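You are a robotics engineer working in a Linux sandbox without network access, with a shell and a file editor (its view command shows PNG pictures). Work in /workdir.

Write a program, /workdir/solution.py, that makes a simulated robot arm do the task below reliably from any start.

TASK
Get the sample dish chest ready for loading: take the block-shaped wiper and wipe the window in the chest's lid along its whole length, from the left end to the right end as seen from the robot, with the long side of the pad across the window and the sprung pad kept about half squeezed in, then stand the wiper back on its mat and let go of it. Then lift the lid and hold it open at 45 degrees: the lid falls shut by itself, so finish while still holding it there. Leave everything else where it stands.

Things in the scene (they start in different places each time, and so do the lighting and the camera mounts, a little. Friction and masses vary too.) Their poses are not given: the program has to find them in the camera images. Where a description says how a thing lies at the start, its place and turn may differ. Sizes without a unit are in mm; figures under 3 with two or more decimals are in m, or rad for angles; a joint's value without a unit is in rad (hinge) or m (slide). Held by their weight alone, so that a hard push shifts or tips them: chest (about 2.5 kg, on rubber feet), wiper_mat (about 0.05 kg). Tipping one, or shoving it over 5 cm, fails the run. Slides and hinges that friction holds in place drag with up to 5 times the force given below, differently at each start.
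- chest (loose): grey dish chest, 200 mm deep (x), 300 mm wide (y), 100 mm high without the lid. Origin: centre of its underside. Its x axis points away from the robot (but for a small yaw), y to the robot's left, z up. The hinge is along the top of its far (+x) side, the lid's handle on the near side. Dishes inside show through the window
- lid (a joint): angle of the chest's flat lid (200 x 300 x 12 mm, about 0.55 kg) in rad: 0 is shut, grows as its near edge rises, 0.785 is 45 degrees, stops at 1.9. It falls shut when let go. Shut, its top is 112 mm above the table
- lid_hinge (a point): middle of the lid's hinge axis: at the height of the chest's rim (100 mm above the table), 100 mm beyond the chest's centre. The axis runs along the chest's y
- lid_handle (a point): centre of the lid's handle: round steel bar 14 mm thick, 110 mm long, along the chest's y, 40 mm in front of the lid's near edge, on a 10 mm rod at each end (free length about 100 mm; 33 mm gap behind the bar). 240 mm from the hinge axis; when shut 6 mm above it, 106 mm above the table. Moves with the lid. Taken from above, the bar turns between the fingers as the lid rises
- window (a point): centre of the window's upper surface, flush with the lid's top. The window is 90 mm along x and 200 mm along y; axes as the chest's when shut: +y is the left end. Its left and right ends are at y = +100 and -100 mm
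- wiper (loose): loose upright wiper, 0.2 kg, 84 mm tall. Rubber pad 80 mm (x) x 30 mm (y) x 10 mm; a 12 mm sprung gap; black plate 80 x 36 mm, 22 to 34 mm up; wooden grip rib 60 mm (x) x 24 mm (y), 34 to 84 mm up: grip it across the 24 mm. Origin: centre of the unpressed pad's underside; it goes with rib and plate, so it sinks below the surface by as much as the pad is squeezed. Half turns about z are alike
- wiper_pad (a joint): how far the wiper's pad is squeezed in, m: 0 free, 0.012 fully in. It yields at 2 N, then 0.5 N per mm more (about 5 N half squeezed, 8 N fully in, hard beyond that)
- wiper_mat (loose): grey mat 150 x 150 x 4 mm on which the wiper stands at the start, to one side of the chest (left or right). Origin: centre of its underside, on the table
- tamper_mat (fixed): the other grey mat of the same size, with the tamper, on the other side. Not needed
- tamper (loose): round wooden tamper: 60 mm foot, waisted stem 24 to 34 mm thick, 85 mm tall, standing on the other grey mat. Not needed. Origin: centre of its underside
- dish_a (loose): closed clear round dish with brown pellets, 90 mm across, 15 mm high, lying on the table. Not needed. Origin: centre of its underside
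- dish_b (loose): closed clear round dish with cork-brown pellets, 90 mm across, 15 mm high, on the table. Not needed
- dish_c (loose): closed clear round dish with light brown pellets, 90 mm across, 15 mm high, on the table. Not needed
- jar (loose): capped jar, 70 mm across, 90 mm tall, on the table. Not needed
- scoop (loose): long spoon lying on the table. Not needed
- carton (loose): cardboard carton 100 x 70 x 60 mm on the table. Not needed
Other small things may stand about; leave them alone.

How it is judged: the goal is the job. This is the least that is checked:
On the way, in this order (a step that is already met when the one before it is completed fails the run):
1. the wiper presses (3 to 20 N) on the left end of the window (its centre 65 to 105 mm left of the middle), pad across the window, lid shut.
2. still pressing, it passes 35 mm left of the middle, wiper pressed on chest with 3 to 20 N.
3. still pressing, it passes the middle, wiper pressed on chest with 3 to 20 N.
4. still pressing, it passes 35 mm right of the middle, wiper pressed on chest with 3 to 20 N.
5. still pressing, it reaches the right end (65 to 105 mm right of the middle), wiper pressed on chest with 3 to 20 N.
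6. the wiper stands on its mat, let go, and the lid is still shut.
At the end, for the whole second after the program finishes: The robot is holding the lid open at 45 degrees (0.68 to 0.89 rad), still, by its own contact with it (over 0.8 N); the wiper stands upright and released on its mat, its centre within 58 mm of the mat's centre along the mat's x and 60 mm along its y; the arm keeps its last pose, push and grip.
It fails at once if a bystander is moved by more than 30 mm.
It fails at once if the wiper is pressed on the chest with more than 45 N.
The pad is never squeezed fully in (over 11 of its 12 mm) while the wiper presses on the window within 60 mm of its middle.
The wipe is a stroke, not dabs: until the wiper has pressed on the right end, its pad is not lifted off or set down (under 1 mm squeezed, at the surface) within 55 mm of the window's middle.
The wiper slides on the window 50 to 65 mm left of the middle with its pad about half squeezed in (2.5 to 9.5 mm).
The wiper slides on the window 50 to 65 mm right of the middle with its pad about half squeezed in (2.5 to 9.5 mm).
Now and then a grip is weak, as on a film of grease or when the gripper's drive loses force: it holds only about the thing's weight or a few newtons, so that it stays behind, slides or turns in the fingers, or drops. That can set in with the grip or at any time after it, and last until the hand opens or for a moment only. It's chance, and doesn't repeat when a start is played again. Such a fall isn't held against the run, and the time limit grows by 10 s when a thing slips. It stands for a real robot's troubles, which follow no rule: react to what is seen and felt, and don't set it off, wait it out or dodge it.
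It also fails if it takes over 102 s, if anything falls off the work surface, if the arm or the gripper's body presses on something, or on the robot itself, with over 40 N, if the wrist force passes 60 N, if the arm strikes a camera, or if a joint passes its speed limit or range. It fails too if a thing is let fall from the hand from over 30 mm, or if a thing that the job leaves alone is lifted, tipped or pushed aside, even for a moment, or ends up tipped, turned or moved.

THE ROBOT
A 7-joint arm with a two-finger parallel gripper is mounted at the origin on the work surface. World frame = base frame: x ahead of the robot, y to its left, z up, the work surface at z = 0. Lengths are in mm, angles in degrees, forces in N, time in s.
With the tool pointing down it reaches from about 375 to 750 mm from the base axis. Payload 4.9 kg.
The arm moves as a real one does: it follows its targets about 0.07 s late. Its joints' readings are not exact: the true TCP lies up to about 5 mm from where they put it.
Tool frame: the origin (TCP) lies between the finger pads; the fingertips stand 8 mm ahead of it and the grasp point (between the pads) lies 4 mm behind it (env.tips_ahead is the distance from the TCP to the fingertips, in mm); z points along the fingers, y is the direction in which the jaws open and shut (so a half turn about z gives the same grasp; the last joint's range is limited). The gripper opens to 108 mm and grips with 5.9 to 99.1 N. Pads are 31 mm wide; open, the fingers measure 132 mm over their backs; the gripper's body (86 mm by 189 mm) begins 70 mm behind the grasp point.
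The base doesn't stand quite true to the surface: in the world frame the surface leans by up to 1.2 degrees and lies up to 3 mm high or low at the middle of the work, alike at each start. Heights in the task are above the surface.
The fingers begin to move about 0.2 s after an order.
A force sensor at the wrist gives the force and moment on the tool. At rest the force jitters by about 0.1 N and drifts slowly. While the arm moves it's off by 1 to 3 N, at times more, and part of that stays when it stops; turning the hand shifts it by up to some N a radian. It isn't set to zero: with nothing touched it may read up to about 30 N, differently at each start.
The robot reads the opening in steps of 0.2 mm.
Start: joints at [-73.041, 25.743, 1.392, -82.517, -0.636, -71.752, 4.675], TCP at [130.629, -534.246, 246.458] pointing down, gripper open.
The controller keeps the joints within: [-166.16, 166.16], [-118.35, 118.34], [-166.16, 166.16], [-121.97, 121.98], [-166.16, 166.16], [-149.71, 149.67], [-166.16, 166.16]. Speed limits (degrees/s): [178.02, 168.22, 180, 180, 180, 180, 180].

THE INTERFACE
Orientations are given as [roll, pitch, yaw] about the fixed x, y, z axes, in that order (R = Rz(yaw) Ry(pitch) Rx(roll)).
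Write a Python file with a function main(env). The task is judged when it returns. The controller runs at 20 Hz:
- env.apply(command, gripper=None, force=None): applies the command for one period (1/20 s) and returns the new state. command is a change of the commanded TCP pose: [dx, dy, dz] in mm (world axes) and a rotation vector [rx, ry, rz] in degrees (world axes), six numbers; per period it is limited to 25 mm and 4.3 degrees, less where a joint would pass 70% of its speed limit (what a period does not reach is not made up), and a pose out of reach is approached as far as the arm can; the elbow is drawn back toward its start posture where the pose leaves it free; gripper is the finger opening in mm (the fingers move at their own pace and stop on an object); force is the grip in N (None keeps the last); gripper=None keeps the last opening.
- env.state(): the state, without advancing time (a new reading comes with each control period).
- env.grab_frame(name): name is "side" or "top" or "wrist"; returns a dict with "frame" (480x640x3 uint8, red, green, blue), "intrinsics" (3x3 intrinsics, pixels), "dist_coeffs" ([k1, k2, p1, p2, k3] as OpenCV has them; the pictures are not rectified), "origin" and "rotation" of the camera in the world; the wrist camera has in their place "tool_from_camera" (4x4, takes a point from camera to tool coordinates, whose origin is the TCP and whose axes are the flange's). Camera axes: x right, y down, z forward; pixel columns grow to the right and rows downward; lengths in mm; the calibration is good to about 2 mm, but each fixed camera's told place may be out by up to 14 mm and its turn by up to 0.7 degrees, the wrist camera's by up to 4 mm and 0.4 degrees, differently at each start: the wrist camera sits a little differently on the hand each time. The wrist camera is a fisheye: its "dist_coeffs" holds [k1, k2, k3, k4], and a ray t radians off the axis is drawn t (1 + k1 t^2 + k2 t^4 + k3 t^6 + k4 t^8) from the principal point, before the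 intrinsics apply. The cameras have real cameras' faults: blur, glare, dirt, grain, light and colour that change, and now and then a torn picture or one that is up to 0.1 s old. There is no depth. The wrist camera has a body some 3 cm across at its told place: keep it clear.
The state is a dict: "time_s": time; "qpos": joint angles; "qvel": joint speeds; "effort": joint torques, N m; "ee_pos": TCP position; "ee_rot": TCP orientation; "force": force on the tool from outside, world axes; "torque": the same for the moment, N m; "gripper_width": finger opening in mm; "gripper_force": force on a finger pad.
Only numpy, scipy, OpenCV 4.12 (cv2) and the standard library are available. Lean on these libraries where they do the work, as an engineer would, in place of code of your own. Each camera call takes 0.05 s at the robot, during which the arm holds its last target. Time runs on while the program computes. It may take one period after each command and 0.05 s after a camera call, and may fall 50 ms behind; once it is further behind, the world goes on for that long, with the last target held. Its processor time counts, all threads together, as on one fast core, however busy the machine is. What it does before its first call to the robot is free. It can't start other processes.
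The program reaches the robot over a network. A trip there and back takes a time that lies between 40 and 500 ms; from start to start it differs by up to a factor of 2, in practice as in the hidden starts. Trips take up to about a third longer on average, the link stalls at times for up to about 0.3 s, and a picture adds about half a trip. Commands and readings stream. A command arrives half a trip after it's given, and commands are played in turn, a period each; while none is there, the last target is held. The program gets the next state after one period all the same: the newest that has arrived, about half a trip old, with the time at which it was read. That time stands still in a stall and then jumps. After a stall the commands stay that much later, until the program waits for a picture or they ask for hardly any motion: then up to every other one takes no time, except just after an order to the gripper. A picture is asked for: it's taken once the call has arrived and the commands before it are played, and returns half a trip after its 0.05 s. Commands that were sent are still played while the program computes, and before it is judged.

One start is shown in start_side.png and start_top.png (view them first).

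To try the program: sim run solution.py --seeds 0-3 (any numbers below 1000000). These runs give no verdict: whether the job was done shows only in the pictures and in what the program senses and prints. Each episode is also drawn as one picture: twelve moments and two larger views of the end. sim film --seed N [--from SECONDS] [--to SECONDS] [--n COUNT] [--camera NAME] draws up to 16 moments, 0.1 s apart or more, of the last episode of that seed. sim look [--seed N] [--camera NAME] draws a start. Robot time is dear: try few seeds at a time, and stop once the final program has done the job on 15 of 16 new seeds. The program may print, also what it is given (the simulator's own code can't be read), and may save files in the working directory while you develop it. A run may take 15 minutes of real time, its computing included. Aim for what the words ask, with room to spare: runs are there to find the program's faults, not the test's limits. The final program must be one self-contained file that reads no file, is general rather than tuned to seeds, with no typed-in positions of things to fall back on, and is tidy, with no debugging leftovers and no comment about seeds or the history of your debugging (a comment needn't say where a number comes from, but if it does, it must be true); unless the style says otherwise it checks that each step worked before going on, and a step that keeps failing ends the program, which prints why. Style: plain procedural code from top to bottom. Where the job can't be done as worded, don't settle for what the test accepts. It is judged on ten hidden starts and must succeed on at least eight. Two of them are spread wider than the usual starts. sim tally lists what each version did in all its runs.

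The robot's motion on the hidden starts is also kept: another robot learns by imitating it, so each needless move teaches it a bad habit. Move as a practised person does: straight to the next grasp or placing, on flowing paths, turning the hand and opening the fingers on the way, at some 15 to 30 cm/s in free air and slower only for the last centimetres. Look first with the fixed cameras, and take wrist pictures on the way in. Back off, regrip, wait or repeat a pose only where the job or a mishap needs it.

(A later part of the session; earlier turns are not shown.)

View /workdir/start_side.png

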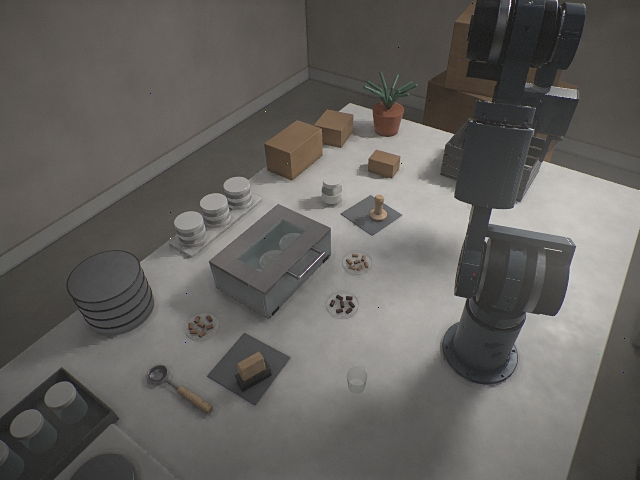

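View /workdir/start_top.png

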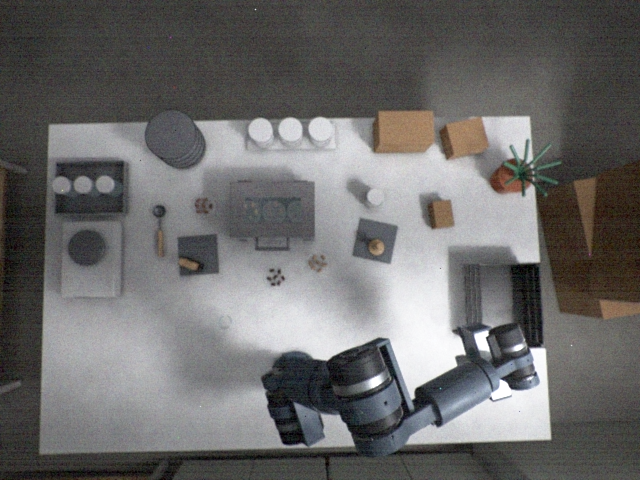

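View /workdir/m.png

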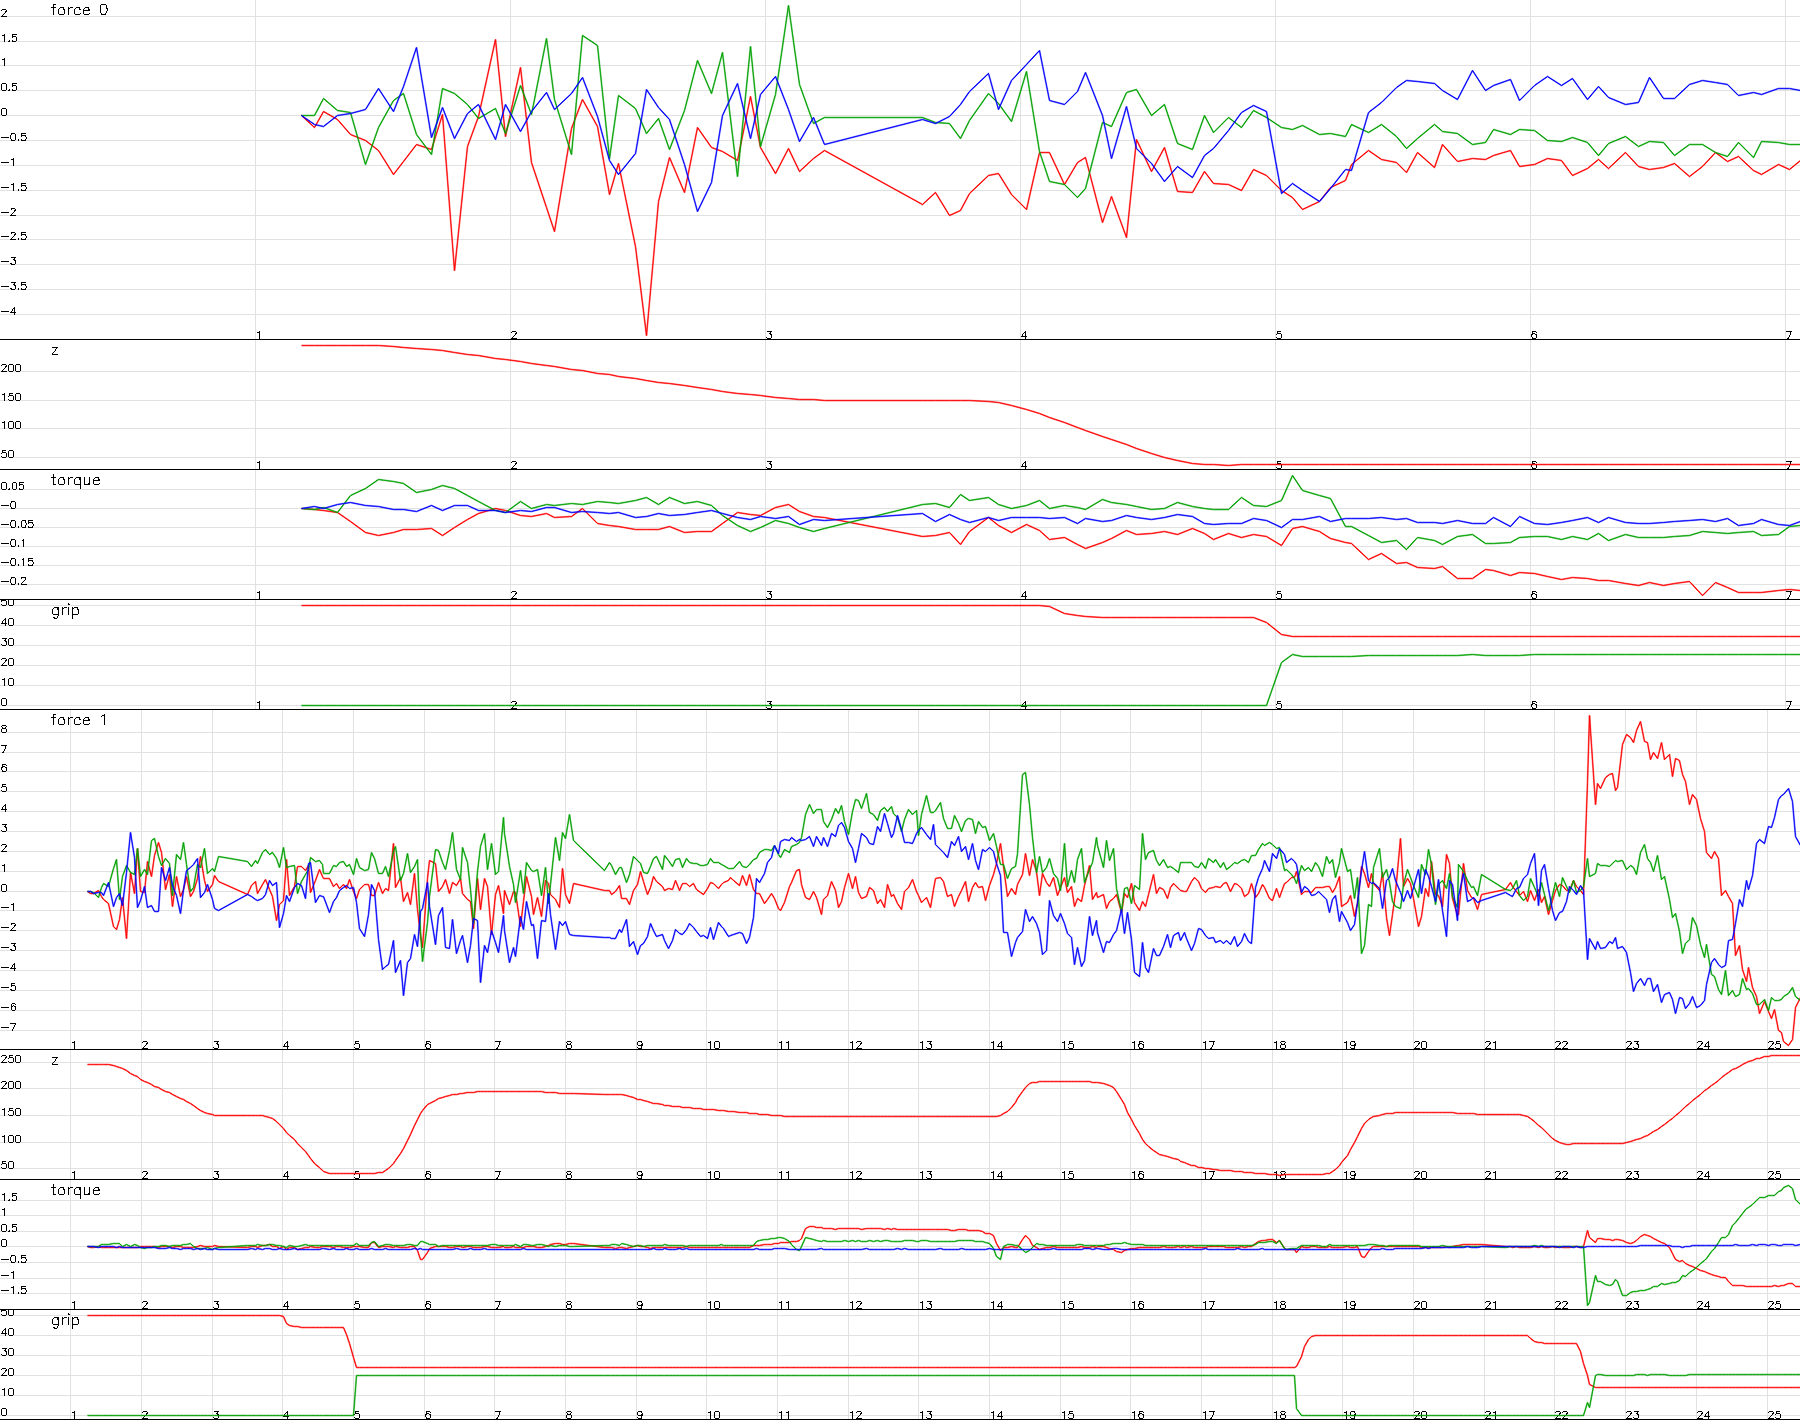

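```bash
cd /workdir; cat > dev/replay.py <<'E'
"""Re-run the perception of solution.py on recorded frames and draw the fits."""
import sys,pickle; sys.path.insert(0,'/workdir')
import solution as S, numpy as np, cv2
from scipy.spatial.transform import Rotation
np.set_printoptions(precision=1,suppress=True,linewidth=200)
desc=lambda T:np.r_[T[:3,3],S.yaw_of(T)]
fe=S.fit_edges; cur={}
def fit(view,T,edges,solids,*a):
    sh,T=fe(view,T,edges,solids,*a); cur.setdefault('fits',[]).append((sh,S.project(view,S.transform(T,S.edge_points(view,T,edges,solids)[0])) if sh else [])); return sh,T
S.fit_edges=fit; S.TRIES=1
class Env:
    def grab_frame(s,n): cur['fits']=[]; return s.l[2] if n=='wrist' else s.fixed[n]
    def state(s): return s.l[3]
    def apply(s,*a,**k): return s.l[3]
rows=[]
for seed in sys.argv[1].split(','):
    L=[l for l in pickle.load(open('/workdir/data/run%s.pkl'%seed,'rb')) if l[0]=='f']
    W=[l for l in L if l[1]=='wrist']; W=[l for i,l in enumerate(W) if i==0 or np.linalg.norm(l[3]['ee_pos']-W[i-1][3]['ee_pos'])>10]
    e=Env(); e.fixed={n:[l[2] for l in L if l[1]==n][0] for n in('top','side')}; e.l=W[0]
    arm={'env':e,'state':e.state(),'forces':[],'stale':0}; arm['target']=S.hand_pose(arm)
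    arm['mount']=S.find_camera_mount(arm); chest,mat,wiper=S.survey(arm)[:3]; ims=[]
    def draw():
        im=e.l[2]['frame'][...,::-1].astype(float); im=np.uint8(np.clip((im/np.percentile(im,95))**.6*240,0,255)); im=cv2.resize(im,None,fx=1.25,fy=1.25)
        for (sh,p),c in zip(cur['fits'],[(0,0,255),(0,255,0),(255,255,0)]):
            for q in p: cv2.circle(im,np.int32(np.round(q*1.25)),0,c,-1)
        ims.append(im[:450,120:760]); return ' '.join('%.2f'%f[0] for f in cur['fits'])
    try:
        e.l=W[1]; w,m=S.locate_wiper(arm,wiper,mat); print(seed,'wiper',desc(w),'mat',desc(m),draw()); chest=S.pose((m-mat)[:3,3])@chest
        e.l=W[2]; chest,v=S.locate_chest(arm,chest,held=[((-45,-21,-40),(45,21,50))]); ih=S.locate_in_hand(arm,v); print('  chest',desc(chest),np.array(ih),draw())
        e.l=W[3]; c2=S.locate_handle(arm,chest) if hasattr(S,'locate_handle') else S.locate_chest(arm,chest)[0]; print('  chest2',desc(c2)-desc(chest),S.transform(c2,S.HANDLE),draw())
    except (IndexError,RuntimeError) as x: print('  ',x,draw())
    rows.append(np.hstack((ims+[ims[0]*0]*3)[:3]))
for k in range(0,len(rows),4): cv2.imwrite('/workdir/m%s.png'%(k//4 or ''),np.vstack(rows[k:k+4]))
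E
python3 dev/replay.py 0,1,2,3,5,6
```

View /workdir/m.png

```text
0 wiper [ 402.  -259.9   -9.6  -22. ] mat [ 386.1 -236.4  -13.6    7.8] 0.99 0.69
   the wrist camera does not show the shut chest 0.00
1 wiper [ 415.6 -489.1   -6.     2.5] mat [ 399.4 -457.9  -10.    -3.2] 0.98 0.66
  chest [573.1 -35.8 -10.4  10. ] [-2.2 58.4] 0.71 0.70 0.73 0.55 0.49
  chest2 [-2.2  2.8 11.   0.2] [433.1 -57.9 106.7] 0.80
2 wiper [ 426.6 -230.8   -4.1   59.6] mat [ 425.9 -242.5   -8.1  -15.3] 0.96 0.92
  chest [599.8  64.4  -9.2  -9.6] [ 0.7 49.2] 0.93 0.75 0.73 0.53 0.48
   the wrist camera does not show the shut chest 0.49
3 wiper [ 440.7 -339.5   -4.2   75.2] mat [ 435.5 -361.1   -8.2  -11.9] 0.95 0.93
  chest [573.7 -44.6  -8.7   1.5] [-2.1 60.1] 0.76 0.56 0.56 0.52 0.48
  chest2 [-0.6  0.3 -1.   0.6] [433.2 -49.4  96.3] 0.78
5 wiper [440.2 301.7   0.8  10.4] mat [420.2 277.   -3.2 -15.8] 1.00 0.91
  chest [638.2 -20.2  -7.7  -5.1] [-1.1 46.1] 0.87 0.54 0.36 0.38 0.32
  chest2 [ 2.2  2.9 -4.1  0.8] [500.8  -6.9  94.2] 0.74
6 wiper [430.5 432.2   4.7  12.8] mat [417.9 412.1   0.7  -5. ] 0.99 0.92
  chest [563.8  41.5  -6.   -2.8] [-2.6 49.5] 0.67 0.77 0.67 0.59 0.51
  chest2 [ 2.  -3.  -0.1 -0.4] [426.   46.5  99.9] 0.86
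```

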